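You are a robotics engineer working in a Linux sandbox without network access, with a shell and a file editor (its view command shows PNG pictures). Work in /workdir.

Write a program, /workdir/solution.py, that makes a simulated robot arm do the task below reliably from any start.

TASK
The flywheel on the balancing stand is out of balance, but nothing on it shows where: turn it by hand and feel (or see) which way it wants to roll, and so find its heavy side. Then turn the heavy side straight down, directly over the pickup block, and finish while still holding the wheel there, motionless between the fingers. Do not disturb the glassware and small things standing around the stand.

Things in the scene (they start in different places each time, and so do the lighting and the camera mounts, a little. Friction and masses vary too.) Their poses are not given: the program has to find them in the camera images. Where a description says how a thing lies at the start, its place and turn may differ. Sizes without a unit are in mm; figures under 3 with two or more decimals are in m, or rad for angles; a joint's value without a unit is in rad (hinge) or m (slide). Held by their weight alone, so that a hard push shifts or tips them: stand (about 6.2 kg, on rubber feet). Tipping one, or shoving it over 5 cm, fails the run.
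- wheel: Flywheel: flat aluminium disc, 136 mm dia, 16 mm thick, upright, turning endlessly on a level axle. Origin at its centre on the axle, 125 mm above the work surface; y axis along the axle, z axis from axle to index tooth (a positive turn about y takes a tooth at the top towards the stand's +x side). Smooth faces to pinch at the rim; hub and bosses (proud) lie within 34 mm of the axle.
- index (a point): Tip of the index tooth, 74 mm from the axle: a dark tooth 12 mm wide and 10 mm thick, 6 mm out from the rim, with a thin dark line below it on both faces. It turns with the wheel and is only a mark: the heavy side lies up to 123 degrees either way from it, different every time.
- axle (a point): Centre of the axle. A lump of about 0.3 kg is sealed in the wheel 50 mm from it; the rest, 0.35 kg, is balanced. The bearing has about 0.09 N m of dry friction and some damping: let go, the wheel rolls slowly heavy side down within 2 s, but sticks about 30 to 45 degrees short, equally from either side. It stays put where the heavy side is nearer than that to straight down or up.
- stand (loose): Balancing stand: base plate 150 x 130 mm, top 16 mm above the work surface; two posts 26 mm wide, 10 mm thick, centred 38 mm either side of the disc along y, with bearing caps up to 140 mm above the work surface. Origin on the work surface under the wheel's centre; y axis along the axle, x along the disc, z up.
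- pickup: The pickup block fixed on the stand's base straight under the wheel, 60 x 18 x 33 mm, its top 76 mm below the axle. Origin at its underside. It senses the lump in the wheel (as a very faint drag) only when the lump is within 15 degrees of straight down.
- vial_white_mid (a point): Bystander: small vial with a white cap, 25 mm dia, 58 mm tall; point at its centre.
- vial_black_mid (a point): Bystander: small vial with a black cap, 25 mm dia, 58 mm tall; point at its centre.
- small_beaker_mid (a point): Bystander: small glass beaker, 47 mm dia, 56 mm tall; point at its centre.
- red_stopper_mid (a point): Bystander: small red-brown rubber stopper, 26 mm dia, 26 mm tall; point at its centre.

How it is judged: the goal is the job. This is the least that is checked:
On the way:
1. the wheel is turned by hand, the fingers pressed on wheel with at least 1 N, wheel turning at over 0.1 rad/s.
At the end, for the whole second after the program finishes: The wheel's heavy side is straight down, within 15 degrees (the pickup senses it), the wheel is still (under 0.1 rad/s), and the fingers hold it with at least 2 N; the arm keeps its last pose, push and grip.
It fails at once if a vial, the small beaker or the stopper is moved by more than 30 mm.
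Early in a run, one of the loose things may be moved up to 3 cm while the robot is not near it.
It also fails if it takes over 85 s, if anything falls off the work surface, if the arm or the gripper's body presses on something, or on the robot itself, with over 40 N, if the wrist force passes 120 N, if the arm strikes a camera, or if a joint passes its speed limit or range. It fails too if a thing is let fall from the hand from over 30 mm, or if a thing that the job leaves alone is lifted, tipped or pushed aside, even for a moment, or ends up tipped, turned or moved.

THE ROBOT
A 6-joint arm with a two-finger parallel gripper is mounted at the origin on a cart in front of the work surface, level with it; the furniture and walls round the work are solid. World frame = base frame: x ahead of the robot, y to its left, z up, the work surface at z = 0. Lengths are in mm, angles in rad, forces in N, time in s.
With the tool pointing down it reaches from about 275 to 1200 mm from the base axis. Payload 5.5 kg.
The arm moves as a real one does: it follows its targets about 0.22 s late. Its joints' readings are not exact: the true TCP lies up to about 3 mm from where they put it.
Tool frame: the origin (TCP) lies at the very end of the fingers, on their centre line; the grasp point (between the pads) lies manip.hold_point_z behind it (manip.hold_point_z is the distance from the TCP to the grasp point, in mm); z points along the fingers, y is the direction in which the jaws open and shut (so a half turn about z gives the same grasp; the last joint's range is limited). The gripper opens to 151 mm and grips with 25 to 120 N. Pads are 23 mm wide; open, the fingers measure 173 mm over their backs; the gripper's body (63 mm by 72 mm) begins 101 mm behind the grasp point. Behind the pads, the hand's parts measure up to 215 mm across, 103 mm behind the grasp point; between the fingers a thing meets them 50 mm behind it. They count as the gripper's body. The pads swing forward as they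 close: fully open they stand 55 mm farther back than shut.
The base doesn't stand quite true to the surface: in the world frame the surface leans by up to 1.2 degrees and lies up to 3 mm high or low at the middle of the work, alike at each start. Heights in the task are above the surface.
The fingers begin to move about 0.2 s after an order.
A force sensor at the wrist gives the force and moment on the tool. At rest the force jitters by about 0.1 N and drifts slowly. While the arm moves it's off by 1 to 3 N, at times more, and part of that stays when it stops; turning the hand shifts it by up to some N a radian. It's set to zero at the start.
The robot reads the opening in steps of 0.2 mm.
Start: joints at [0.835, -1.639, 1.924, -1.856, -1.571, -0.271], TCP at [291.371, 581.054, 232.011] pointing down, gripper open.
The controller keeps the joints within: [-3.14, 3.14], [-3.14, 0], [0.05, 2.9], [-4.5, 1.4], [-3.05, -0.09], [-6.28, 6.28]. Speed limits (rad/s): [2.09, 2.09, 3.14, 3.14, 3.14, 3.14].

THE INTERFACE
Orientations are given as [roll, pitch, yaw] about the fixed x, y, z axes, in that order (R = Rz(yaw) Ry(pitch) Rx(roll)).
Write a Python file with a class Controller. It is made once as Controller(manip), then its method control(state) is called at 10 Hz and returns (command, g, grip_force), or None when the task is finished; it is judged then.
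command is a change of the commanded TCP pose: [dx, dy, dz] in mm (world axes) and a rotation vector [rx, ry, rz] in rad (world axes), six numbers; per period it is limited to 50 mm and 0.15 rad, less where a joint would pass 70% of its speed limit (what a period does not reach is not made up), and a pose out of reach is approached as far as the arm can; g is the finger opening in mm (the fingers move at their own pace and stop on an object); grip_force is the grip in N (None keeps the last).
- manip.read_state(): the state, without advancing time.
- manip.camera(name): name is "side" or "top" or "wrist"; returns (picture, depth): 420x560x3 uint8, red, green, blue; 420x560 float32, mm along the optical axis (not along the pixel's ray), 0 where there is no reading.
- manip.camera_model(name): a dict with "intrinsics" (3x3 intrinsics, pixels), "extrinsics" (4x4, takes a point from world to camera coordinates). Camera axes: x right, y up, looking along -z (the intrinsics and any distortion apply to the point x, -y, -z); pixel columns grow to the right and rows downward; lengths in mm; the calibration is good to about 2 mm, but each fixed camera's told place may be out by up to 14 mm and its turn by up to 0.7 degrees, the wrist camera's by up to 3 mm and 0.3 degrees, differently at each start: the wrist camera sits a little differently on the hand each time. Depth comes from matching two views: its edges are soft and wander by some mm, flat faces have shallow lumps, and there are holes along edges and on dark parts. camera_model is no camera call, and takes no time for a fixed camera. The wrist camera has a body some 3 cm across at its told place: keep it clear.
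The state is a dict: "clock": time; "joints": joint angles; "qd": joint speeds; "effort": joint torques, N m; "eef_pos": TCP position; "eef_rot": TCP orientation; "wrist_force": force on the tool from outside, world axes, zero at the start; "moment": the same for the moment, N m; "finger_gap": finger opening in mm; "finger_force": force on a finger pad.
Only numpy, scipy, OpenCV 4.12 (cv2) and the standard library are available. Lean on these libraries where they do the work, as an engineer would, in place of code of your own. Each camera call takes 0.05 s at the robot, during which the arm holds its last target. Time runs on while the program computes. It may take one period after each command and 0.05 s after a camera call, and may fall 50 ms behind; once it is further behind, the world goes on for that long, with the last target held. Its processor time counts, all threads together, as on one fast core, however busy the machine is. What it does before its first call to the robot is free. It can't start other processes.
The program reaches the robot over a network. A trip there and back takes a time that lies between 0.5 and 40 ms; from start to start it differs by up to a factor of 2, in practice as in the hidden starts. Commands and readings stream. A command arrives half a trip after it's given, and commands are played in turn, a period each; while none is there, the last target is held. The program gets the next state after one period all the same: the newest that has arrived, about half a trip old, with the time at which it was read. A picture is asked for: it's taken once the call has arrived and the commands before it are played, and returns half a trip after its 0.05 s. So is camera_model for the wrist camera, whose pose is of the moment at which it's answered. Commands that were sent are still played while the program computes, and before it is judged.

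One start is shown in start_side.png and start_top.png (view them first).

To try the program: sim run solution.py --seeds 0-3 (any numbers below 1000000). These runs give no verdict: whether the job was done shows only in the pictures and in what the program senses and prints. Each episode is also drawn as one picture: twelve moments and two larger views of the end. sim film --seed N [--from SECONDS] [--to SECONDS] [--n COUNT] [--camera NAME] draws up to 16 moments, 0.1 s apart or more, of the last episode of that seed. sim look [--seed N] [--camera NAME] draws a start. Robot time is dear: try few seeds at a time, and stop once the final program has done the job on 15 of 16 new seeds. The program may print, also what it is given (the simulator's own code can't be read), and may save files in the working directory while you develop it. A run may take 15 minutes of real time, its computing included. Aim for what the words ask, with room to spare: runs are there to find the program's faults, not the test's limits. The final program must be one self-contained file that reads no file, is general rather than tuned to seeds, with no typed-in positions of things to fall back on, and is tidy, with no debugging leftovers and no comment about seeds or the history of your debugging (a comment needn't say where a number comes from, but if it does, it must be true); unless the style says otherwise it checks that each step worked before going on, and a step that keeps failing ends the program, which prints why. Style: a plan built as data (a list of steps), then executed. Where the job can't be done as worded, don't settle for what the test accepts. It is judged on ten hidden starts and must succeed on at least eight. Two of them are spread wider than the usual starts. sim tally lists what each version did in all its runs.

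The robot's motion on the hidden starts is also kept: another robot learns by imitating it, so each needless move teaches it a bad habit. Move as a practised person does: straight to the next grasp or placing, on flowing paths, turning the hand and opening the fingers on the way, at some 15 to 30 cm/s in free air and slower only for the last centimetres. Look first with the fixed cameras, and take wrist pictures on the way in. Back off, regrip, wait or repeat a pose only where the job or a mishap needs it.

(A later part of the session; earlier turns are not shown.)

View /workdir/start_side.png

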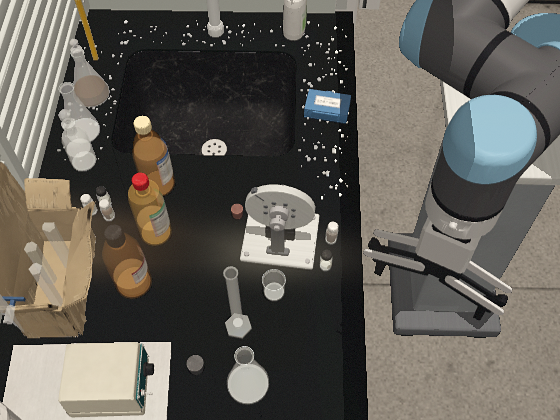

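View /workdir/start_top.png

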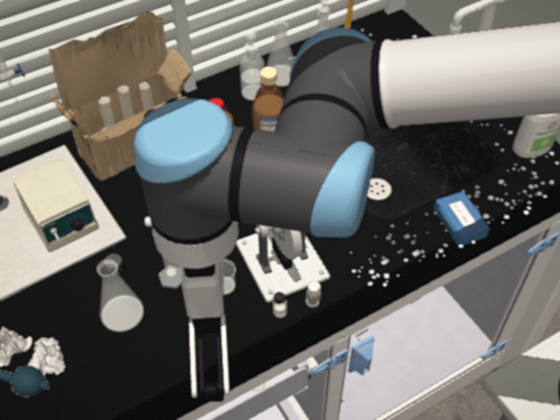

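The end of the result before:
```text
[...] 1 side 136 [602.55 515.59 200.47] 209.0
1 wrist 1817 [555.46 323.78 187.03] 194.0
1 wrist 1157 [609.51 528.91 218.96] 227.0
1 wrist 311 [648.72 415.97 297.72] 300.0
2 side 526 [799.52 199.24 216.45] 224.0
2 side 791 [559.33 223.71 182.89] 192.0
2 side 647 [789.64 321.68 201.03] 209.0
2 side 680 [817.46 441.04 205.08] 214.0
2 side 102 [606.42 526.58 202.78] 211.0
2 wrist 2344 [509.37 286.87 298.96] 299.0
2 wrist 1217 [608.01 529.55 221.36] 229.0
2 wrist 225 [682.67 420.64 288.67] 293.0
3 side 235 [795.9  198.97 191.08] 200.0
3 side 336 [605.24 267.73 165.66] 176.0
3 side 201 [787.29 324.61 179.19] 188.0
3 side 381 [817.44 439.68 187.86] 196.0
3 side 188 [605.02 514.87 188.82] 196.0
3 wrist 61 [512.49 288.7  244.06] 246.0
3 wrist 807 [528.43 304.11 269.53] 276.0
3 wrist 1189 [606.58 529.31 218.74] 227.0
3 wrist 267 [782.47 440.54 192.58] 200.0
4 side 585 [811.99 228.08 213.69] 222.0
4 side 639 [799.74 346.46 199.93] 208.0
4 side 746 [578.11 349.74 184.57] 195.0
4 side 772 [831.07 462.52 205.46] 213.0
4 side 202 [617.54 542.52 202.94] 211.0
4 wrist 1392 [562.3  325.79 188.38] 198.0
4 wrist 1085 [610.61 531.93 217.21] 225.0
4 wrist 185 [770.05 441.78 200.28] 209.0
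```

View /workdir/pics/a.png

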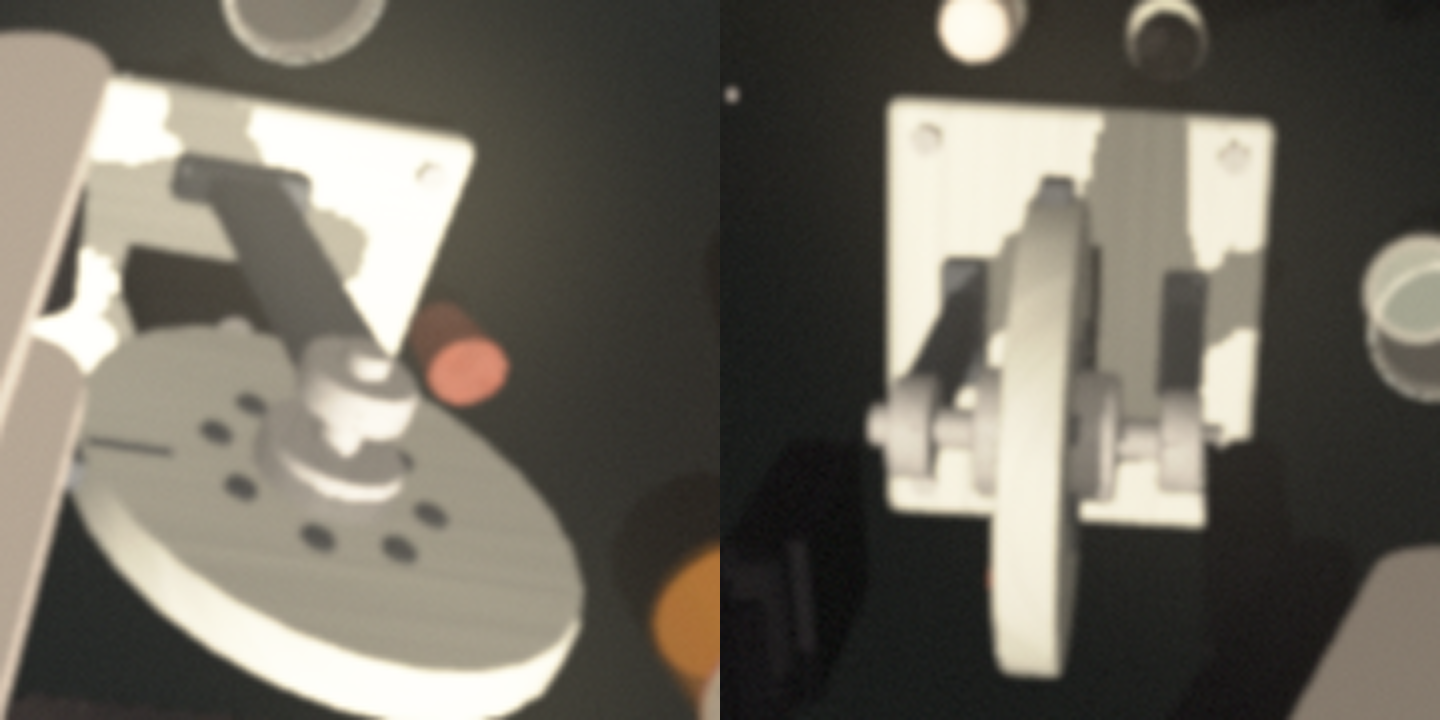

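```bash
cd /workdir; cat > vis.py <<'E'
from dataclasses import dataclass
from typing import Callable

import cv2
import numpy as np
from scipy import ndimage
from scipy.optimize import least_squares
from scipy.spatial.transform import Rotation

cv2.setNumThreads(1)
DEG = np.pi / 180

# The stand, in its own frame with the origin on the axle (mm).
AXLE_HEIGHT = 125.0
WHEEL_RADIUS, WHEEL_HALF = 68.0, 8.0
PLATE_HALF = np.array([75.0, 65.0])
PLATE_TOP, PLATE_BOTTOM = 16.0 - AXLE_HEIGHT, 4.0 - AXLE_HEIGHT
DOT_RADIUS, DOT_PITCH = 30.0, 45 * DEG      # ring of eight dark dots on each face
LINE_RADII = np.arange(46.0, 64.0, 2.0)     # the dark line under the index tooth


def wrap(angle, period=2 * np.pi):
    return (angle + period / 2) % period - period / 2


def polar(angle, radius, y=0.0):
    """Stand-frame points at an angle from straight up, positive towards +x."""
    return np.stack(np.broadcast_arrays(radius * np.sin(angle), y, radius * np.cos(angle)), -1)


def box(xs, ys, zs):
    return np.array([[x, y, z] for x in xs for y in ys for z in zs], float)


@dataclass
class Frame:
    """A rigid pose in the world."""
    origin: np.ndarray
    axes: np.ndarray

    def to_world(self, points):
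        return points @ self.axes.T + self.origin

    def to_local(self, points):
        return (points - self.origin) @ self.axes

    @property
    def yaw(self):
        return np.arctan2(self.axes[1, 0], self.axes[0, 0])


class View:
    """One picture with its depth and camera pose."""

    def __init__(self, picture, depth, intrinsics, camera):
        self.grey = cv2.cvtColor(picture, cv2.COLOR_RGB2GRAY).astype(np.float32)
        self.depth, self.camera = depth, camera
        self.focal, self.centre = np.diag(intrinsics)[:2], intrinsics[:2, 2]

    def project(self, points):
        local = self.camera.to_local(points)
        return local[..., :2] * [1, -1] / -local[..., 2:] * self.focal + self.centre

    def cloud(self, stride):
        rows, cols = np.nonzero(self.depth[::stride, ::stride])
        rows, cols = rows * stride, cols * stride
        rays = (np.c_[cols, rows] - self.centre) / self.focal * [1, -1]
        return self.camera.to_world(np.c_[rays, -np.ones(len(rays))] * self.depth[rows, cols, None])

    def shade(self, pixels):
        return ndimage.map_coordinates(self.grey, [pixels[..., 1], pixels[..., 0]], order=1, cval=np.nan)


def wheel_candidates(cloud):
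    """Rough poses of everything on the bench that has the wheel's height and width."""
    cell = 8.0
    reach = np.linalg.norm(cloud[:, :2], axis=1)
    points = cloud[(cloud[:, 2] > AXLE_HEIGHT) & (cloud[:, 2] < AXLE_HEIGHT + 150) & (reach < 1100)]
    cells = ((points[:, :2] - points[:, :2].min(0)) / cell).astype(int)
    counts = np.zeros(cells.max(0) + 1)
    np.add.at(counts, tuple(cells.T), 1)
    labels, n = ndimage.label(counts >= 3, np.ones((3, 3)))
    owner = labels[tuple(cells.T)]
    for label in range(1, n + 1):
        blob = points[owner == label]
        if len(blob) < 100:
            continue
        top = np.percentile(blob[:, 2], 98)
        cap = blob[blob[:, 2] > top - 35, :2]
        along = np.linalg.eigh(np.cov(cap.T))[1][:, 1]
        along *= np.sign(along @ cap.mean(0))
        width = np.ptp(cap @ along)
        if abs(top - AXLE_HEIGHT - WHEEL_RADIUS) < 45 and 75 < width < 170:
            axes = Rotation.from_euler("z", np.arctan2(along[1], along[0])).as_matrix()
            yield Frame(np.r_[cap.mean(0), top + 4 - WHEEL_RADIUS], axes)


def outline(eye):
    """Points and tangents of the stand's bright outline against the bench, seen from a stand-frame point."""
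    points, tangents, inside = [], [], []
    angles = np.arange(0, 360, 4) * DEG
    radial = polar(angles, 1.0)
    for side in (-1, 1):
        rim = polar(angles, WHEEL_RADIUS, side * WHEEL_HALF)
        sight = rim - eye
        edge = (np.sum(radial * sight, 1) < 0) != (side * sight[:, 1] < 0)
        behind = rim + sight * ((PLATE_TOP - rim[:, 2]) / sight[:, 2])[:, None]
        keep = edge & (np.any(np.abs(behind[:, :2]) > PLATE_HALF + 8, 1) | (sight[:, 2] > 0))
        points.append(rim[keep])
        tangents.append(polar(angles[keep] + np.pi / 2, 1.0))
        inside.append(polar(angles[keep], WHEEL_RADIUS - 1, side * (WHEEL_HALF - 1)))
        for axis in (0, 1):
            across, along = np.eye(3)[axis] * side, np.eye(3)[1 - axis]
            facing = across @ eye > PLATE_HALF[axis]
            line = np.outer(np.linspace(-0.9, 0.9, 20) * PLATE_HALF[1 - axis], along) + across * PLATE_HALF[axis]
            line[:, 2] = PLATE_BOTTOM if facing else PLATE_TOP
            points.append(line)
            tangents.append(np.tile(along, (len(line), 1)))
            inside.append(line - across + [0, 0, 1 if facing else -1])
    return np.vstack(points), np.vstack(tangents), np.vstack(inside)


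def match_outline(view, stand, reach):
    """Pair outline points with the nearest bright-to-dark edge within reach (pixels) across the outline."""
    points, tangents, inside = outline(stand.to_local(view.camera.origin))
    pixels = view.project(stand.to_world(points))
    normals = (view.project(stand.to_world(points + tangents)) - pixels)[:, ::-1] * [1, -1]
    normals /= np.linalg.norm(normals, axis=1, keepdims=True)
    normals *= np.sign(np.sum(normals * (pixels - view.project(stand.to_world(inside))), 1))[:, None]
    offsets = np.arange(-reach - 2, reach + 2.01, 0.5)
    shade = view.shade(pixels[:, None] + normals[:, None] * offsets[:, None])
    bright, dark = shade[:, :-6], shade[:, 6:]
    drop = np.nan_to_num((shade[:, 2:-4] - shade[:, 4:-2]) * (bright > 1.6 * dark + 10))
    weight = np.clip(drop - 0.6 * drop.max(1, keepdims=True), 0, None)
    weight *= np.abs(np.arange(drop.shape[1]) - drop.argmax(1)[:, None]) <= 3
    found = drop.max(1) > 12
    shift = (weight @ offsets[3:-3])[found] / weight.sum(1)[found]
    return points[found], pixels[found] + normals[found] * shift[:, None], normals[found], len(points)


def surface_distance(local):
    """Signed distance of stand-frame points from the wheel, or from the plate's top for those near it."""
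    radial = np.hypot(local[:, 0], local[:, 2]) - WHEEL_RADIUS
    axial = np.abs(local[:, 1]) - WHEEL_HALF
    wheel = np.hypot(np.maximum(radial, 0), np.maximum(axial, 0)) + np.minimum(np.maximum(radial, axial), 0)
    return np.where(local[:, 2] < PLATE_TOP + 30, local[:, 2] - PLATE_TOP, wheel)


def fit_stand(view, cloud, stand, tolerances):
    """Fit the stand to edges and depth, narrowing the search (mm); returns the pose and the share of outline matched."""
    distance = np.linalg.norm(view.camera.origin - stand.origin)
    mm_per_pixel = distance / view.focal[0]
    depth_noise = distance / 100
    cloud = cloud[np.linalg.norm(cloud - stand.origin, axis=1) < 180]

    def posed(p):
        return Frame(p[:3], Rotation.from_euler("xyz", p[3:] * DEG).as_matrix())

    p = np.r_[stand.origin, Rotation.from_matrix(stand.axes).as_euler("xyz") / DEG]
    for tolerance in tolerances:
        points, edges, normals, total = match_outline(view, stand, np.ceil(tolerance / mm_per_pixel))
        local = stand.to_local(cloud)
        on_wheel = (np.hypot(local[:, 0], local[:, 2]) > 36) & (local[:, 2] > -25)
        on_plate = np.all(np.abs(local[:, :2]) < PLATE_HALF - 10, 1) & (np.abs(local[:, 0]) > 35) & (local[:, 2] < PLATE_TOP + 30)
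        near = np.abs(surface_distance(local)) < tolerance + depth_noise
        parts = [cloud[near & part] for part in (on_wheel, on_plate)]
        if len(points) < 20 or len(parts[0]) < 20:
            return stand, 0.0
        surface = np.vstack([part[::len(part) // 100 + 1] for part in parts])

        def misfit(p):
            pose = posed(p)
            return np.r_[np.sum((view.project(pose.to_world(points)) - edges) * normals, 1) * 6 / tolerance * mm_per_pixel / 2,
                         surface_distance(pose.to_local(surface)) / depth_noise, p[3:5]]

        p = least_squares(misfit, p, loss="cauchy", x_scale="jac", max_nfev=6).x
        stand = posed(p)
    return stand, np.sum(np.abs(misfit(p)[:len(points)]) < 1.5) / total
E
cat > t1.py <<'E'
import pickle,time,sys
from vis import *
np.set_printoptions(precision=2,suppress=True,linewidth=160)
def mk(x):
    (im,de),mod=x;T=np.linalg.inv(mod['extrinsics']);v=View(im,de,mod['intrinsics'],Frame(T[:3,3],T[:3,:3]));v.im=im;return v
def draw(v,s,h=60,size=480):
    c=v.project(s.origin+[0,0,-50]).astype(int);k=size/(2*h)
    im=cv2.warpAffine(v.im[...,::-1].copy(),np.array([[k,0,-(c[0]-h)*k],[0,k,-(c[1]-h)*k]]),(size,size),flags=cv2.INTER_CUBIC)
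    P=outline(s.to_local(v.camera.origin))[0]
    for p in v.project(s.to_world(P)): cv2.circle(im,tuple(((p-c+h)*k).round().astype(int)),1,(0,0,255),-1)
    return im
def desc(s): return np.r_[s.origin,Rotation.from_matrix(s.axes).as_euler('xyz')/DEG]
if __name__=='__main__':
  rows=[]
  for n in (1,2,3,4):
    o=pickle.load(open(f'd/a{n}.pkl','rb'))
    v=mk(o[0]['side']);t=time.process_time();cl=v.cloud(1)
    best=[]
    for c in wheel_candidates(cl):
        s,q=fit_stand(v,cl,c,(20,10,5,4));print(n,desc(c),desc(s),q,time.process_time()-t);best.append((q,s))
    s=max(best,key=lambda x:x[0])[1]
    w=mk(o[-1]['wrist']);t=time.process_time();s2,q=fit_stand(w,w.cloud(2),s,(25,12,5,3));print('   wrist',desc(s2),q,time.process_time()-t)
    fx,fz=np.meshgrid(np.arange(-80,80,1/3),np.arange(80,-80,-1/3))
    face=v.shade(v.project(s.to_world(np.stack([fx,fx*0+8,fz],-1)))).astype('u1');face=cv2.cvtColor(face,cv2.COLOR_GRAY2BGR)
    for r in (30,44,68):cv2.circle(face,(240,240),r*3,(0,0,255),1)
    rows.append(np.vstack([draw(v,s),face,draw(w,s2,110)]))
  cv2.imwrite('pics/a.png',np.hstack(rows))
E
python3 t1.py
```

View /workdir/pics/a.png

```text
1 [556.86 317.59 118.05   0.     0.    -5.07] [553.39 314.23 120.07  -1.15  -0.37  -3.29] 0.8203125 0.5584883289999998
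   wrist [560.15 321.72 123.31   0.    -0.34  -3.89] 0.7946428571428571 0.07887462499999964
2 [556.84 222.15 122.38   0.     0.    16.8 ] [556.28 214.65 129.87  -1.9   -0.48  14.19] 0.828125 0.5314693369999999
   wrist [554.11 222.08 127.5   -0.99   0.25  14.01] 0.512 0.07328647199999994
3 [599.2  266.75 105.4    0.     0.     5.35] [604.65 260.87 107.62  -0.73   0.07   4.43] 0.8292682926829268 0.5284617530000002
   wrist [604.29 270.84 124.91  -0.22  -0.61   3.56] 0.7478260869565218 0.09733099199999984
4 [580.1  347.12 124.22   0.     0.   -16.22] [580.81 341.43 126.78  -1.1   -1.64 -13.3 ] 0.6692307692307692 0.503767302
4 [807.16 284.04 146.68   0.     0.    96.46] [811.38 290.28 134.84   1.57 -10.46  97.91] 0.21212121212121213 0.6025246980000007
   wrist [568.18 324.31 121.66   0.24   0.11 -14.04] 0.9181818181818182 0.0814167260000005
```

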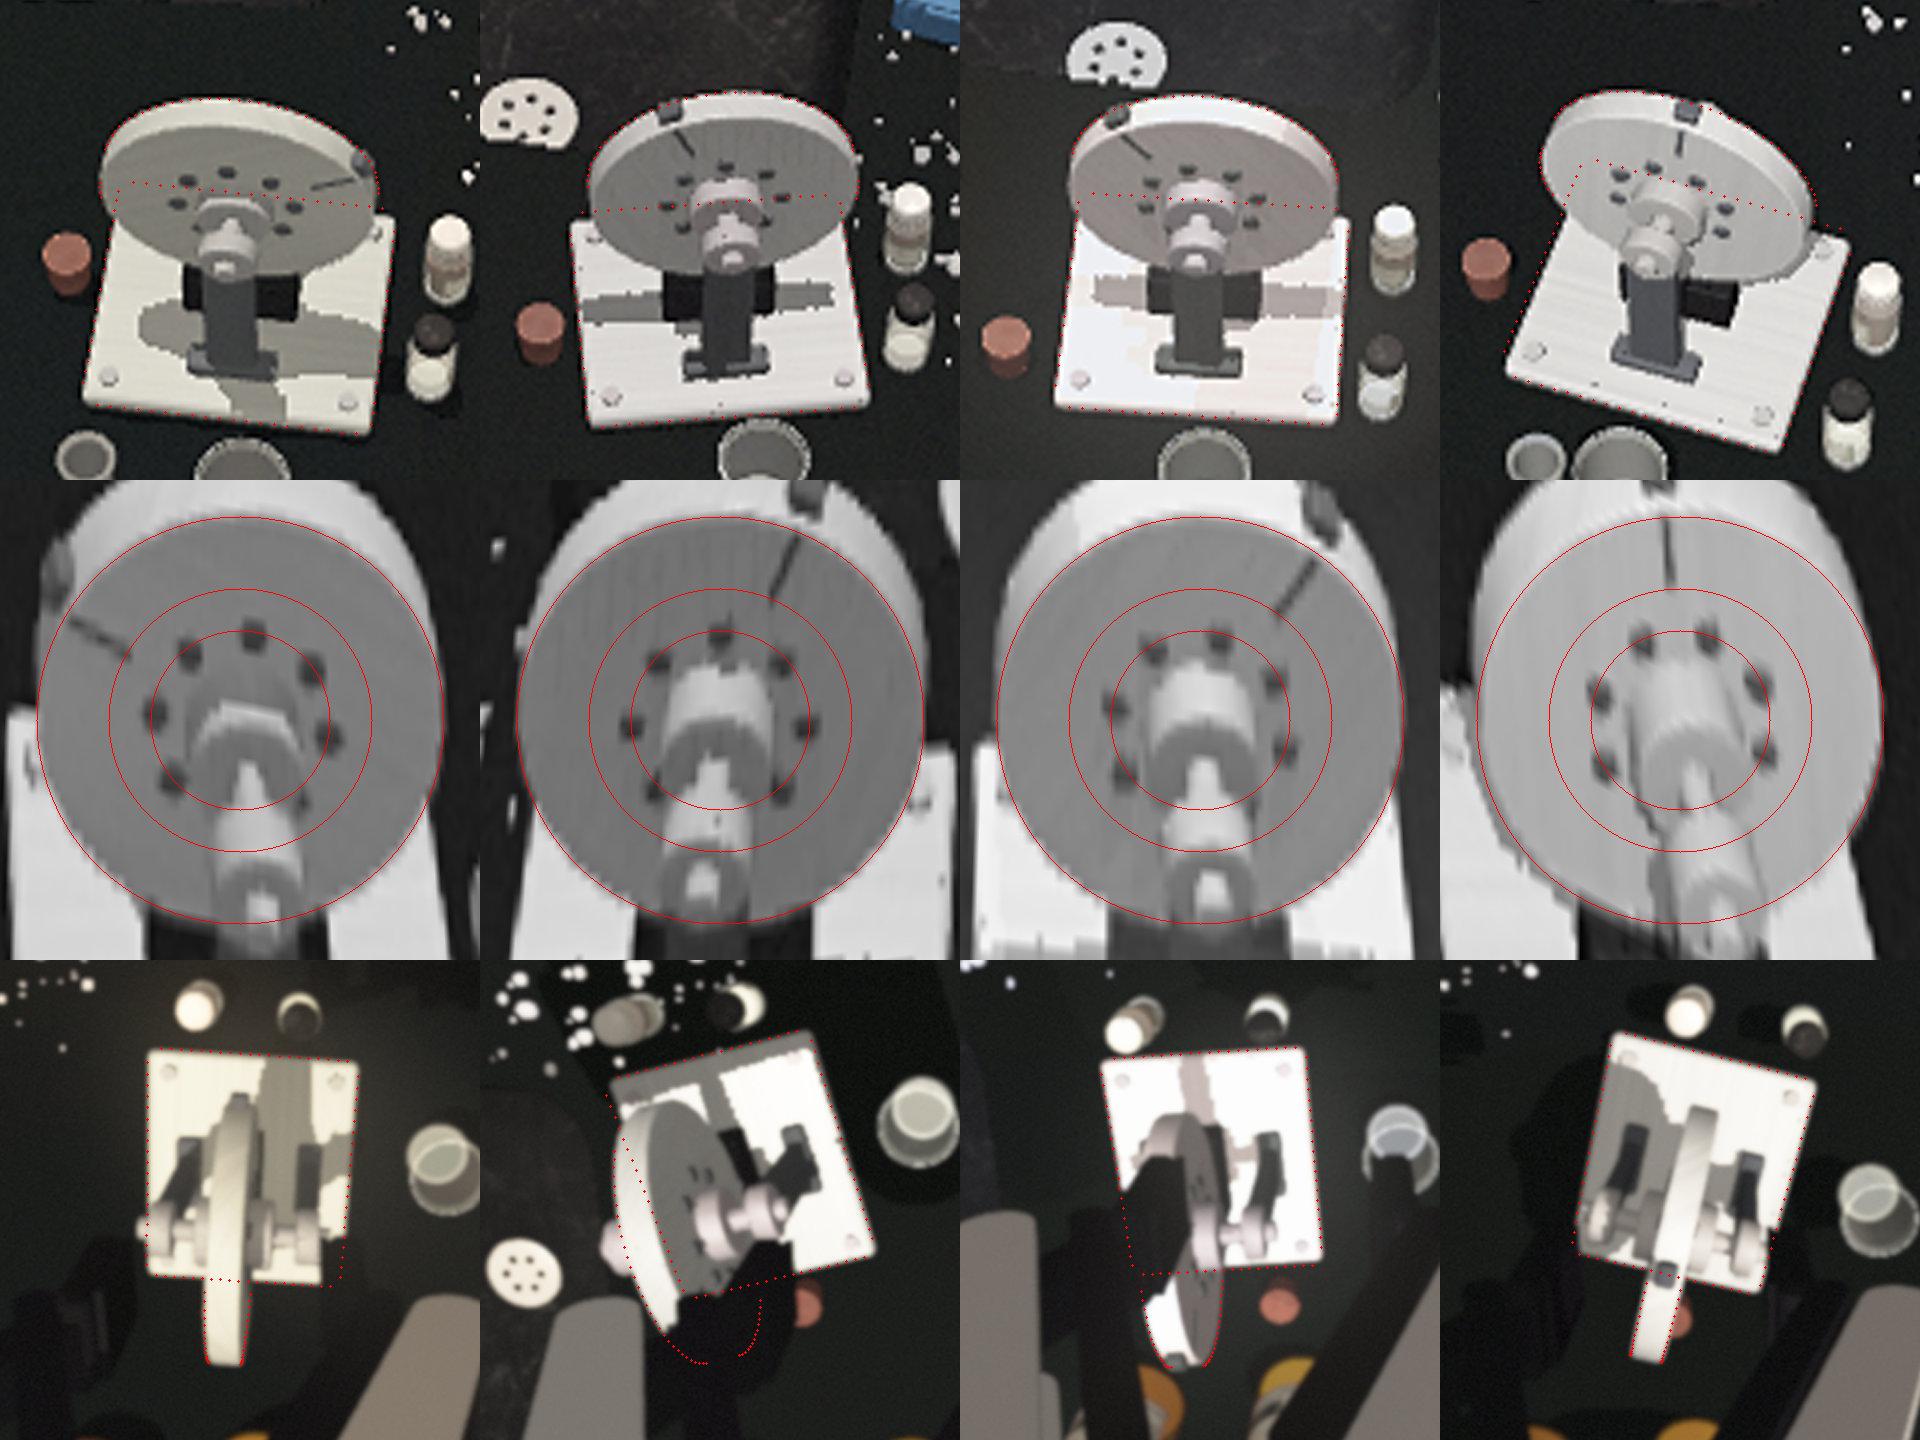

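```bash
cd /workdir; cat > t2.py <<'E'
from t1 import *
import vis,cProfile,pstats
o=pickle.load(open(f'd/a1.pkl','rb'));v=mk(o[0]['side'])
def f():
    cl=v.cloud(1)
    for c in wheel_candidates(cl): fit_stand(v,cl,c,(20,10,5,4))
t=time.process_time();t0=time.time();cProfile.run('f()','/tmp/p');print(time.process_time()-t,time.time()-t0);pstats.Stats('/tmp/p').sort_stats('cumtime').print_stats(14)
for b in (4,6,8,10,12):
  vis.PLATE_BOTTOM=b-125.
  for n in (1,2,3,4):
    o=pickle.load(open(f'd/a{n}.pkl','rb'))
    v=mk(o[0]['side']);cl=v.cloud(1)
    s,q=fit_stand(v,cl,next(wheel_candidates(cl)),(20,10,5,4))
    P,E,N,_=match_outline(v,s,2);r=np.sum((v.project(s.to_world(P))-E)*N,1)
    print(b,n,desc(s),round(q,2),np.median(r[P[:,2]>-100]).round(2),np.median(r[(P[:,1]>64)]).round(2),np.median(r[(P[:,0]>74)]).round(2),np.median(r[(P[:,0]<-74)]).round(2))
E
python3 t2.py
```

```text
0.6005750899999998 0.26430726051330566
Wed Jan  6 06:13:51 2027    /tmp/p

         21117 function calls (21041 primitive calls) in 0.258 seconds

   Ordered by: cumulative time
   List reduced from 352 to 14 due to restriction <14>

   ncalls  tottime  percall  cumtime  percall filename:lineno(function)
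        1    0.000    0.000    0.258    0.258 {built-in method builtins.exec}
        1    0.001    0.001    0.258    0.258 <string>:1(<module>)
        1    0.001    0.001    0.257    0.257 /workdir/t2.py:4(f)
        1    0.010    0.010    0.166    0.166 /workdir/vis.py:149(fit_stand)
      141    0.007    0.000    0.062    0.000 /workdir/vis.py:171(misfit)


4 1 [553.39 314.23 120.07  -1.15  -0.37  -3.29] 0.82 0.11 -0.03 0.23 0.15
4 2 [556.28 214.65 129.87  -1.9   -0.48  14.19] 0.83 0.06 0.07 0.13 0.17
4 3 [604.65 260.87 107.62  -0.73   0.07   4.43] 0.83 0.18 0.1 0.05 0.0
4 4 [580.81 341.43 126.78  -1.1   -1.64 -13.3 ] 0.67 0.23 0.1 1.47 0.33
6 1 [553.41 314.46 119.85  -0.73  -0.35  -3.32] 0.82 0.12 -0.0 0.21 0.14
6 2 [556.2  214.91 129.64  -1.36  -0.51  14.18] 0.84 0.08 0.08 0.11 0.2
6 3 [604.6  261.07 107.28  -0.26   0.07   4.45] 0.83 0.15 0.07 -0.0 0.01
6 4 [580.9  341.24 126.    -0.7   -1.48 -13.41] 0.67 0.26 0.06 1.33 0.39
8 1 [553.48 314.91 119.89  -0.29  -0.31  -3.34] 0.8 0.1 0.02 0.2 0.13
8 2 [556.14 215.14 129.37  -0.89  -0.53  14.19] 0.84 0.09 0.05 0.09 0.18
8 3 [604.54 261.45 107.19   0.19   0.07   4.44] 0.83 0.09 0.04 0.0 0.03
8 4 [581.01 341.6  126.    -0.35  -1.21 -13.52] 0.69 0.26 0.05 1.12 0.47
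10 1 [553.54 315.33 119.92   0.12  -0.26  -3.32] 0.81 0.08 0.01 0.11 0.12
10 2 [556.03 215.56 129.3   -0.43  -0.55  14.19] 0.86 0.09 -0.0 0.07 0.18
10 3 [604.46 262.18 107.59   0.69   0.06   4.49] 0.83 0.07 0.04 0.0 0.04
10 4 [581.07 341.68 125.52   0.11  -0.87 -13.67] 0.82 0.23 0.07 0.51 0.69
12 1 [553.62 315.46 119.46   0.6   -0.22  -3.3 ] 0.81 0.01 -0.03 0.14 0.11
12 2 [555.96 215.91 129.16   0.06  -0.56  14.22] 0.85 0.03 -0.05 0.03 0.06
12 3 [604.45 262.6  107.53   1.2    0.07   4.58] 0.83 0.04 0.03 0.0 0.02
12 4 [581.19 342.27 125.94   0.44  -0.81 -13.57] 0.82 0.22 0.02 0.43 0.6
```

```bash
cd /workdir; sed -i 's/PLATE_TOP, PLATE_BOTTOM = 16.0 - AXLE_HEIGHT, 4.0 - AXLE_HEIGHT/PLATE_TOP, PLATE_BOTTOM = 16.0 - AXLE_HEIGHT, 11.0 - AXLE_HEIGHT/' vis.py
python3 - <<'E'
s=open('vis.py').read()
s=s.replace("return points @ self.axes.T + self.origin",'return np.einsum("ij,...j->...i", self.axes, points) + self.origin')
s=s.replace("return (points - self.origin) @ self.axes",'return np.einsum("ji,...j->...i", self.axes, points - self.origin)')
open('vis.py','w').write(s)
from t1 import *
o=pickle.load(open(f'd/a1.pkl','rb'));v=mk(o[0]['side']);t=time.process_time();cl=v.cloud(1);print(time.process_time()-t)
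for y0 in range(0,700,100):
  print(y0,[int(np.percentile(np.r_[0,cl[(cl[:,0]>x)&(cl[:,0]<x+30)&(cl[:,1]>y0)&(cl[:,1]<y0+100),2]],99.5)) for x in range(700,1200,30)])
print(list(range(700,1200,30)))
E
```

```text
0.0907706909999999
0 [-1, 0, 0, 0, 0, 33, 0, 0, 73, 134, 131, 409, 343, 0, 0, 0, 0]
100 [4, 102, 210, 213, 147, 52, 4, 7, 133, 156, 59, 408, 356, 0, 0, 0, 0]
200 [2, 106, 204, 211, 144, 34, 75, 79, 145, 148, 149, 309, 307, 0, 0, 0, 0]
300 [0, 143, 196, 189, 163, 31, 149, 142, 154, 157, 259, 255, 0, 0, 0, 0, 0]
400 [4, 2, 145, 202, 197, 144, 147, 123, 142, 170, 262, 0, 0, 0, 0, 0, 0]
500 [4, 20, 64, 26, 94, 145, 139, 144, 215, 223, 206, 83, 18, 0, 0, 0, 0]
600 [14, 107, 117, 120, 120, 119, 385, 356, 196, 41, 48, 8, 0, 0, 0, 0, 0]
[700, 730, 760, 790, 820, 850, 880, 910, 940, 970, 1000, 1030, 1060, 1090, 1120, 1150, 1180]
```

```bash
cd /workdir; cat > rest.py <<'E'


def find_stand(view, guesses=()):
    """The stand's pose as this view has it, or None. Guesses are tried before a search of the whole view."""
    cloud = view.cloud(2 if np.linalg.norm(view.camera.origin[2]) < 700 else 1)
    best, best_share = None, MIN_OUTLINE
    for guess in itertools.chain(guesses, wheel_candidates(cloud)):
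        stand, share = fit_stand(view, cloud, guess, (20, 9, 4))
        if share > best_share:
            best, best_share = stand, share
        if share > GOOD_OUTLINE:
            break
    return best


def read_angle(view, stand, hand=None):
    """The index's angle from the marks on the face, or None. With the line hidden it is only good modulo DOT_PITCH."""
    side = np.sign(stand.to_local(view.camera.origin)[1])
    blockers = [box((-15, 15), (20 * side, 50 * side), (PLATE_TOP, 12))]
    if hand is not None:
        turn = Rotation.from_euler("y", hand[TILT])
        blockers.append(turn.apply(np.vstack([box((-14, 14), (-35, 35), [0]), box((-26, 26), (-65, 65), (60, 200))]) + [0, 0, hand[RADIUS]]))
    clear = np.ones(view.grey.shape, np.uint8)
    for corners in blockers:
        cv2.fillConvexPoly(clear, cv2.convexHull(view.project(stand.to_world(corners)).round().astype(np.int32)), 0)
    angles = np.arange(720) * DEG / 2

    def darkness(radii, spread):
        """For each angle, how much darker the face is there than on both sides, less what a real mark must show."""
        pixels = [view.project(stand.to_world(polar(angles[:, None] + k * spread / radii, radii, side * MARK_PLANE)))
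                  for k in (-1, 0, 1)]
        left, middle, right = map(view.shade, pixels)
        around = np.minimum(left, right)
        seen = ndimage.map_coordinates(clear, [pixels[1][..., 1], pixels[1][..., 0]], order=0)
        return np.mean((np.clip(np.nan_to_num((around - middle) / (around + 15)), 0, 0.6) - 0.04) * seen, 1)

    dots = darkness(DOT_RADIUS + np.array([-2.0, 0.0, 2.0]), 9.0)
    score = 3 * darkness(LINE_RADII, 6.0) + sum(np.roll(dots, 45 + 90 * k) for k in range(8))
    score = ndimage.gaussian_filter1d(score, 3, mode="wrap")
    return wrap(angles[score.argmax()]) if score.max() > MIN_MARKS else None


def tilt_range(cloud, stand):
    """How far the hand may lean towards the robot (arm folding up) and away from it (things on the bench)."""
    local = stand.to_local(cloud)
    local = local[(local[:, 0] > WHEEL_RADIUS + 25) & (np.abs(local[:, 1]) < 110) & (local[:, 2] > 0)]

    def clears_bench(tilt):
        across, aside, along = Rotation.from_euler("y", -tilt).apply(local).T
        half = np.where(along < 270, 36, 62) + CLEARANCE
        return not np.any((across < half) & (np.abs(aside) < 70 + CLEARANCE) & (along < WRIST_RADIUS + 60))

    def clears_base(tilt):
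        return np.linalg.norm(stand.to_world(polar(tilt, WRIST_RADIUS))[:2]) > MIN_WRIST_REACH

    tilts = np.arange(MAX_TILT, 24 * DEG, -DEG)
    back = next((t for t in -tilts if clears_base(t)), -tilts[-1])
    front = next((t for t in tilts if clears_bench(t)), tilts[-1])
    spare = max(front - back - CROSS_TURN, 0)
    front -= np.clip((front + back + spare) / 2, 0, spare)
    return max(back, front - CROSS_TURN), front


class Hand:
    """The commanded pose as [pivot x, y, z, yaw, tilt, radius]: the fingers point at a pivot from radius away,
    leaning by tilt about the jaws' axis. Moves add up, so that overlapping ones blend into one path."""

    def __init__(self, state):
        yaw = wrap(state["eef_rot"][2] - np.pi)
        self.now = np.r_[state["eef_pos"] - [0, 0, HOVER_RADIUS], yaw, 0.0, HOVER_RADIUS]
        self.goal = self.now.copy()
        self.sent = np.array(state["eef_pos"]), Rotation.from_euler("xyz", state["eef_rot"])
        self.moves = []

    def move(self, part, target, seconds):
        change = np.zeros(6)
        change[part] = target - self.goal[part]
        self.goal += change
        progress = (1 - np.cos(np.linspace(0, np.pi, int(np.ceil(seconds / PERIOD)) + 1))) / 2
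        self.moves.append(list(np.outer(np.diff(progress), change)))

    def axes(self):
        return Rotation.from_euler("ZY", self.now[[YAW, TILT]])

    def command(self):
        """Advance one period and return the change of the TCP pose."""
        self.now = self.now + sum(move.pop(0) for move in self.moves)
        self.moves = [move for move in self.moves if move]
        axes = self.axes()
        position = self.now[PIVOT] + axes.apply([0, 0, self.now[RADIUS]])
        rotation = axes * Rotation.from_euler("y", np.pi)
        change = np.r_[position - self.sent[0], (rotation * self.sent[1].inv()).as_rotvec()]
        self.sent = position, rotation
        return change


class StepFailed(Exception):
    """A step's check did not pass."""


@dataclass
class Step:
    name: str
    action: Callable            # generator, one yield per control period; raises StepFailed
    tries: int
    needed: Callable = lambda: True


class Controller:
    def __init__(self, manip):
        self.manip = manip
        self.state = self.hand = None
        self.opening = OPEN_GAP
        self.seen_stand = None  # the stand's pose by the side camera, for reading the wheel's angle
        self.tilts = None
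        self.angle = None       # the wheel's angle, unwrapped
        self.start_angle = None
        self.rolling = 0        # direction of a roll whose end has not been recorded yet
        self.stops = []         # (direction of roll, angle at which the wheel stuck)
        self.probes = itertools.cycle(PROBE_TURNS)
        plan = [
            Step("find the stand", self.locate, 3),
            Step("bring the fingers astride the rim", self.approach, 2),
            Step("line up with the wheel", self.line_up, 3),
            Step("let the wheel roll to a first stop", self.first_stop, 3, needed=lambda: not self.stops),
            Step("let it roll to a stop from the other side", self.second_stop, 3),
            Step("turn the heavy side down and hold it", self.heavy_side_down, 3),
        ]
        self.run = self.execute(plan)

    def control(self, state):
        self.state = state
        self.hand = self.hand or Hand(state)
        try:
            next(self.run)
        except StopIteration:
            return None
        return self.hand.command(), self.opening, GRIP_FORCE

    def execute(self, plan):
        for step in plan:
            if not step.needed():
                continue
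            for attempt in range(1, step.tries + 1):
                try:
                    yield from step.action()
                    break
                except StepFailed as failure:
                    print(f"{step.name}, try {attempt}: {failure}")
                    yield from self.finish_moves()
            else:
                print(f"Giving up: could not {step.name}.")
                return

    # Steps

    def locate(self):
        view = self.look("side")
        self.seen_stand = find_stand(view)
        self.angle = self.seen_stand and read_angle(view, self.seen_stand)
        if self.angle is None:
            yield from self.wait(0.3)
            raise StepFailed("no wheel in the side picture")
        self.tilts = tilt_range(view.cloud(2), self.seen_stand)

    def approach(self):
        hand = self.hand
        hand.move(PIVOT, self.seen_stand.origin, 2.2)
        hand.move(YAW, self.seen_stand.yaw, max(1.0, abs(self.seen_stand.yaw - hand.goal[YAW]) / YAW_SPEED))
        yield from self.wait(0.9)
        view = self.look("side")
        yield
        self.seen_stand = find_stand(view, [self.seen_stand]) or self.seen_stand
        angle = read_angle(view, self.seen_stand)
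        if angle is not None:
            rolled = wrap(angle - self.angle)
            self.angle += rolled
            if abs(rolled) > MIN_ROLL:
                self.rolling = np.sign(rolled)
        yield from self.wait(0.4)
        turn = self.rolling * CROSS_TURN if self.rolling else PROBE_TURNS[0]
        hand.move(TILT, self.start_tilt(turn), 1.9)
        yield from self.wait(0.6)
        view = self.look("wrist")
        yield
        stand = find_stand(view, [self.seen_stand])
        if stand is None:
            hand.move(TILT, 0.0, 1.9)
            raise StepFailed("no wheel in the wrist picture")
        self.stand = stand
        hand.move(PIVOT, stand.origin, 0.7)
        hand.move(YAW, stand.yaw, 0.7)
        hand.move(RADIUS, PINCH_RADIUS, 1.4)
        yield from self.finish_moves()

    def line_up(self):
        self.opening = CLEAR_GAP
        view = self.look("wrist")
        stand, share = fit_stand(view, view.cloud(2), self.stand, (9, 4))
        if share < MIN_OUTLINE or np.linalg.norm(stand.origin - self.stand.origin) > 15:
            yield
            raise StepFailed("the wheel is not between the fingers")
        self.stand = stand
        self.hand.move(PIVOT, stand.origin, 0.3)
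        self.hand.move(YAW, stand.yaw, 0.3)
        yield
        view = self.look("side")
        self.seen_stand = find_stand(view, [self.seen_stand, stand]) or self.seen_stand
        yield
        self.track(self.angle)
        yield from self.watch_roll()

    def first_stop(self):
        yield from self.turn(next(self.probes))
        yield from self.release()
        if not self.stops:
            raise StepFailed("the wheel stayed where it was let go")

    def second_stop(self):
        direction, first = self.stops[-1]
        yield from self.turn(first + direction * CROSS_TURN - self.angle)
        yield from self.release()
        other, second = self.stops[-1]
        print(np.degrees(first), np.degrees(second), np.degrees(second - first) / 2)
        if other != -direction or not STOP_RANGE[0] < (second - first) * direction / 2 < STOP_RANGE[1]:
            raise StepFailed("the wheel did not roll back to a matching stop")

    def heavy_side_down(self):
        target = (self.stops[-1][1] + self.stops[-2][1]) / 2
        yield from self.turn(target - self.angle)
        if abs(self.angle - target) > FINAL_TOLERANCE:
            raise StepFailed(f"the wheel is {(self.angle - target) / DEG:.0f} degrees off")
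        if not self.holding():
            raise StepFailed("the fingers have lost the wheel")
        print(f"Heavy side down, held with the index at {wrap(self.angle) / DEG:.0f} degrees from the top.")

    # Handling the wheel

    def start_tilt(self, turn):
        """The tilt nearest the present one from which the hand can make a turn."""
        back, front = self.tilts
        turn = np.clip(turn, back - front, front - back)
        return np.clip(self.hand.goal[TILT], back - min(turn, 0), front - max(turn, 0))

    def swing(self, tilt, speed):
        self.hand.move(TILT, tilt, 0.4 + abs(tilt - self.hand.goal[TILT]) / speed)
        yield from self.finish_moves()

    def turn(self, turn):
        start = self.start_tilt(turn)
        if abs(start - self.hand.goal[TILT]) > DEG / 2:
            yield from self.swing(start, FREE_SPEED)
        yield from self.pinch()
        self.track(self.angle)
        end = np.clip(start + turn, *self.tilts)
        expected = self.angle + end - start
        yield from self.swing(end, TURN_SPEED)
        self.track(expected)
        print('slip', np.degrees(self.angle - expected))

    def holding(self):
        return self.state["finger_force"] > GRIP_FORCE / 4 and abs(self.state["finger_gap"] - 2 * WHEEL_HALF) < 4

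    def pinch(self):
        self.opening = 0.0
        for _ in range(20):
            if self.holding():
                return
            yield
        self.opening = CLEAR_GAP
        raise StepFailed("the fingers did not close on the wheel")

    def release(self):
        self.opening = CLEAR_GAP
        yield
        yield from self.watch_roll()

    def watch_roll(self):
        """Follow the free wheel until it is at rest, and record the stop if it rolled."""
        history = [(self.state["clock"], self.angle)]
        while True:
            self.track(self.angle)
            now = self.state["clock"]
            history.append((now, self.angle))
            if now - history[0][0] > 3.5:
                break
            yield
        print([(round(t - history[0][0], 2), round(float(a / DEG), 1)) for t, a in history])
        rolled = self.angle - history[0][1]
        direction = self.rolling or np.sign(rolled) * (abs(rolled) > MIN_ROLL)
        if direction:
            self.stops.append((direction, self.angle))
        self.rolling = 0

    def track(self, expected):
        angle = read_angle(self.look("side"), self.seen_stand, self.hand.now)
        if angle is None:
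            raise StepFailed("the marks on the wheel cannot be seen")
        self.angle = expected + wrap(angle - expected, DOT_PITCH)

    # Basics

    def look(self, name):
        before = self.manip.camera_model(name)
        picture, depth = self.manip.camera(name)
        after = self.manip.camera_model(name)
        self.dbg = (name, picture, depth, before, after)
        pose = (np.linalg.inv(before["extrinsics"]) + np.linalg.inv(after["extrinsics"])) / 2
        return View(picture, depth, after["intrinsics"], Frame(pose[:3, 3], Rotation.from_matrix(pose[:3, :3]).as_matrix()))

    def wait(self, seconds):
        for _ in range(round(seconds / PERIOD)):
            yield

    def finish_moves(self):
        while self.hand.moves:
            yield
        yield from self.wait(0.3)
E
cat > consts.py <<'E'
MARK_PLANE = 8.7
MIN_OUTLINE, GOOD_OUTLINE = 0.35, 0.55
MIN_MARKS = 0.2

PERIOD = 0.1
PIVOT, YAW, TILT, RADIUS = slice(0, 3), 3, 4, 5
HOVER_RADIUS, PINCH_RADIUS, WRIST_RADIUS = 150.0, 44.0, 445.0
MIN_WRIST_REACH = 275.0
CLEARANCE = 28.0
MAX_TILT = 56 * DEG
YAW_SPEED, FREE_SPEED, TURN_SPEED = 0.85, 0.8, 0.55
OPEN_GAP, CLEAR_GAP = 60.0, 32.0
GRIP_FORCE = 25.0
CROSS_TURN = 100 * DEG
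PROBE_TURNS = (90 * DEG, -45 * DEG, -90 * DEG)
MIN_ROLL = 4 * DEG
STOP_RANGE = (20 * DEG, 52 * DEG)
FINAL_TOLERANCE = 4 * DEG
E
python3 - <<'E'
s=open('vis.py').read().replace("from dataclasses","import itertools\nfrom dataclasses").replace("DOT_PITCH = 30.0","DOT_PITCH = 29.0")
s=s.replace("\n\ndef wrap(",open('consts.py').read()+"\n\ndef wrap(",1)
open('solution.py','w').write(s+open('rest.py').read())
E
cat > wrap.txt <<'E'


import pickle as _pk, os as _os, time as _tm
_Base = Controller
class _Spy:
    def __init__(s, m, c): s.m, s.c = m, c
    def __getattr__(s, n): return getattr(s.m, n)
    def camera(s, n):
        r = s.m.camera(n); c = s.c
        c.pics.append(dict(name=n, t=c.state['clock'], im=r[0], de=r[1], hand=c.hand.now.copy(), models=[c.lastmodel],
                           seen=c.seen_stand and (c.seen_stand.origin, c.seen_stand.axes)))
        c.want = True
        return r
    def camera_model(s, n):
        r = s.m.camera_model(n); s.c.lastmodel = r
        if s.c.want: s.c.pics[-1]['models'].append(r); s.c.want = False
        return r
class Controller(_Base):
    def __init__(s, m):
        s.pics, s.log, s.want, s.lastmodel = [], [], False, None
        super().__init__(_Spy(m, s))
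    def control(s, st):
        t0 = _tm.process_time()
        r = super().control(st)
        s.log.append(dict(st, hand=s.hand.now.copy(), g=s.opening, angle=s.angle, sent=s.hand.sent[0], cpu=_tm.process_time() - t0))
        if r is None:
            name = 'r%d_%d' % (_tm.time() % 100000, int(s.pics[0]['im'].sum()) % 1000)
            print(name, 'tilts', np.degrees(s.tilts).round(), 'hand', s.hand.now.round(2))
            _pk.dump(dict(pics=s.pics, log=s.log), open('d/%s.pkl' % name, 'wb'))
        return r
E
cat > go.sh <<'E'
cat solution.py wrap.txt > dev.py; sim run dev.py --seeds $1
E
python3 - <<'E'
import pickle
from solution import *
def mk(x):
    (im,de),mod=x;T=np.linalg.inv(mod['extrinsics']);v=View(im,de,mod['intrinsics'],Frame(T[:3,3],T[:3,:3]));v.im=im;return v
for n in (1,2,3,4):
    o=pickle.load(open(f'd/a{n}.pkl','rb'));v=mk(o[0]['side']);s=find_stand(v)
    print(s.origin,np.degrees(tilt_range(v.cloud(2),s)),[np.degrees(read_angle(mk(x['side']),s)).round(1) for x in o],[round(x['st']['clock'],1) for x in o])
E
```

```text
[553.57913019 315.33793829 119.62262084] [-50.  50.] [np.float64(-58.5), np.float64(-87.0), np.float64(-88.5), np.float64(-88.5), np.float64(-88.5)] [0.0, 0.9, 1.6, 2.4, 3.3]
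[555.99133412 215.5822384  129.01303948] [-46.  53.] [np.float64(23.0), np.float64(25.5), np.float64(25.5), np.float64(25.5), np.float64(25.5)] [0.0, 0.9, 1.6, 2.3, 3.2]
[604.45018872 262.30217142 107.42717489] [-55.  45.] [np.float64(35.5), np.float64(36.0), np.float64(36.0), np.float64(36.0), np.float64(36.0)] [0.0, 0.9, 1.6, 2.4, 3.3]
[581.24543189 341.29046601 124.67629622] [-50.  50.] [np.float64(-5.0), np.float64(-5.0), np.float64(-5.0), np.float64(-5.0), np.float64(-5.0)] [0.0, 0.9, 1.6, 2.4, 3.3]
```

```bash
cd /workdir; bash go.sh 1-2
```

```text
seed 1: ran (6.77 s, 0.05 s of it while the program computed)
  peaks (forces smoothed over 0.04 s; joint_speed as a share of its limit): {'wrist_N': 1.87, 'joint_speed': 0.53}
  printed:
    line up with the wheel, try 1: the wheel is not between the fingers
    line up with the wheel, try 2: the wheel is not between the fingers
    line up with the wheel, try 3: the wheel is not between the fingers
    Giving up: could not line up with the wheel.
    r16149_893 tilts [-50.  50.] hand [ 5.6146e+02  3.2008e+02  1.2366e+02 -4.0000e-02  8.7000e-01  4.4000e+01]
seed 2: stopped at 29.27 s: the program stopped with an error, or used up its computing time (29.27 s, 0.17 s of it while the program computed)
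  peaks (forces smoothed over 0.04 s; joint_speed as a share of its limit): {'wrist_N': 55.58, 'joint_speed': 0.52}
  printed:
    Traceback (most recent call last):
      File "/workdir/dev.py", line 544, in control
        _pk.dump(dict(pics=s.pics, log=s.log), open('d/%s.pkl' % name, 'wb'))
        ~~~~~~~~^^^^^^^^^^^^^^^^^^^^^^^^^^^^^^^^^^^^^^^^^^^^^^^^^^^^^^^^^^^^^
    OSError: [Errno 27] File too large
    [(0.0, -4.5), (0.0, -4.5), (0.22, -4.5), (0.38, -4.5), (0.53, -4.5), (0.69, -4.5), (0.85, -4.5), (1.02, -4.5), (1.17, -4.5), (1.34, -4.5), (1.5, -4.5), (1.67, -4.5), (1.83, -4.5), (1.99, -4.5), (2.15, -4.5), (2.31, -4.5), (2.47, -4.5), (2.62, -4.5), (2.78, -4.5), (2.94, -4.5), (3.1, -4.5), (3.26, -4.5), (3.42, -4.5), (3.57, -4.5)]
    slip -5.088887490341627e-14
    [(0.0, 86.0), (0.0, 86.0), (0.16, 89.5), (0.33, 104.0), (0.48, 118.5), (0.65, 129.5), (0.81, 136.5), (0.97, 140.5), (1.12, 142.5), (1.28, 143.5), (1.44, 144.0), (1.6, 144.5), (1.76, 144.5), (1.92, 144.5), (2.08, 144.5), (2.24, 144.5), (2.41, 144.5), (2.57, 144.5), (2.73, 144.5), (2.89, 144.5), (3.06, 144.5), (3.22, 144.5), (3.38, 144.5), (3.53, 144.5)]
    slip 3.499999999999986
    [(0.0, 248.0), (0.0, 248.0), (0.16, 246.0), (0.32, 233.5), (0.48, 223.0), (0.64, 217.0), (0.81, 213.0), (0.97, 211.5), (1.13, 210.5), (1.29, 210.0), (1.46, 210.0), (1.62, 210.0), (1.77, 210.0), (1.93, 210.0), (2.09, 210.0), (2.25, 210.0), (2.41, 210.0), (2.57, 210.0), (2.73, 210.0), (2.88, 210.0), (3.04, 210.0), (3.21, 210.0), (3.37, 210.0), (3.53, 210.0)]
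    144.49999999999997 210.00000000000006 32.75000000000005
    slip 2.7500000000000324
    Heavy side down, held with the index at 180 degrees from the top.
    r16263_209 tilts [-50.  50.] hand [ 5.6818e+02  3.2415e+02  1.2332e+02 -2.4000e-01  3.0000e-01  4.4000e+01]
seed 1 drawn, picture: /workdir/pics/film_7_1.png
seed 2 drawn, picture: /workdir/pics/film_7_2.png
2 run
```

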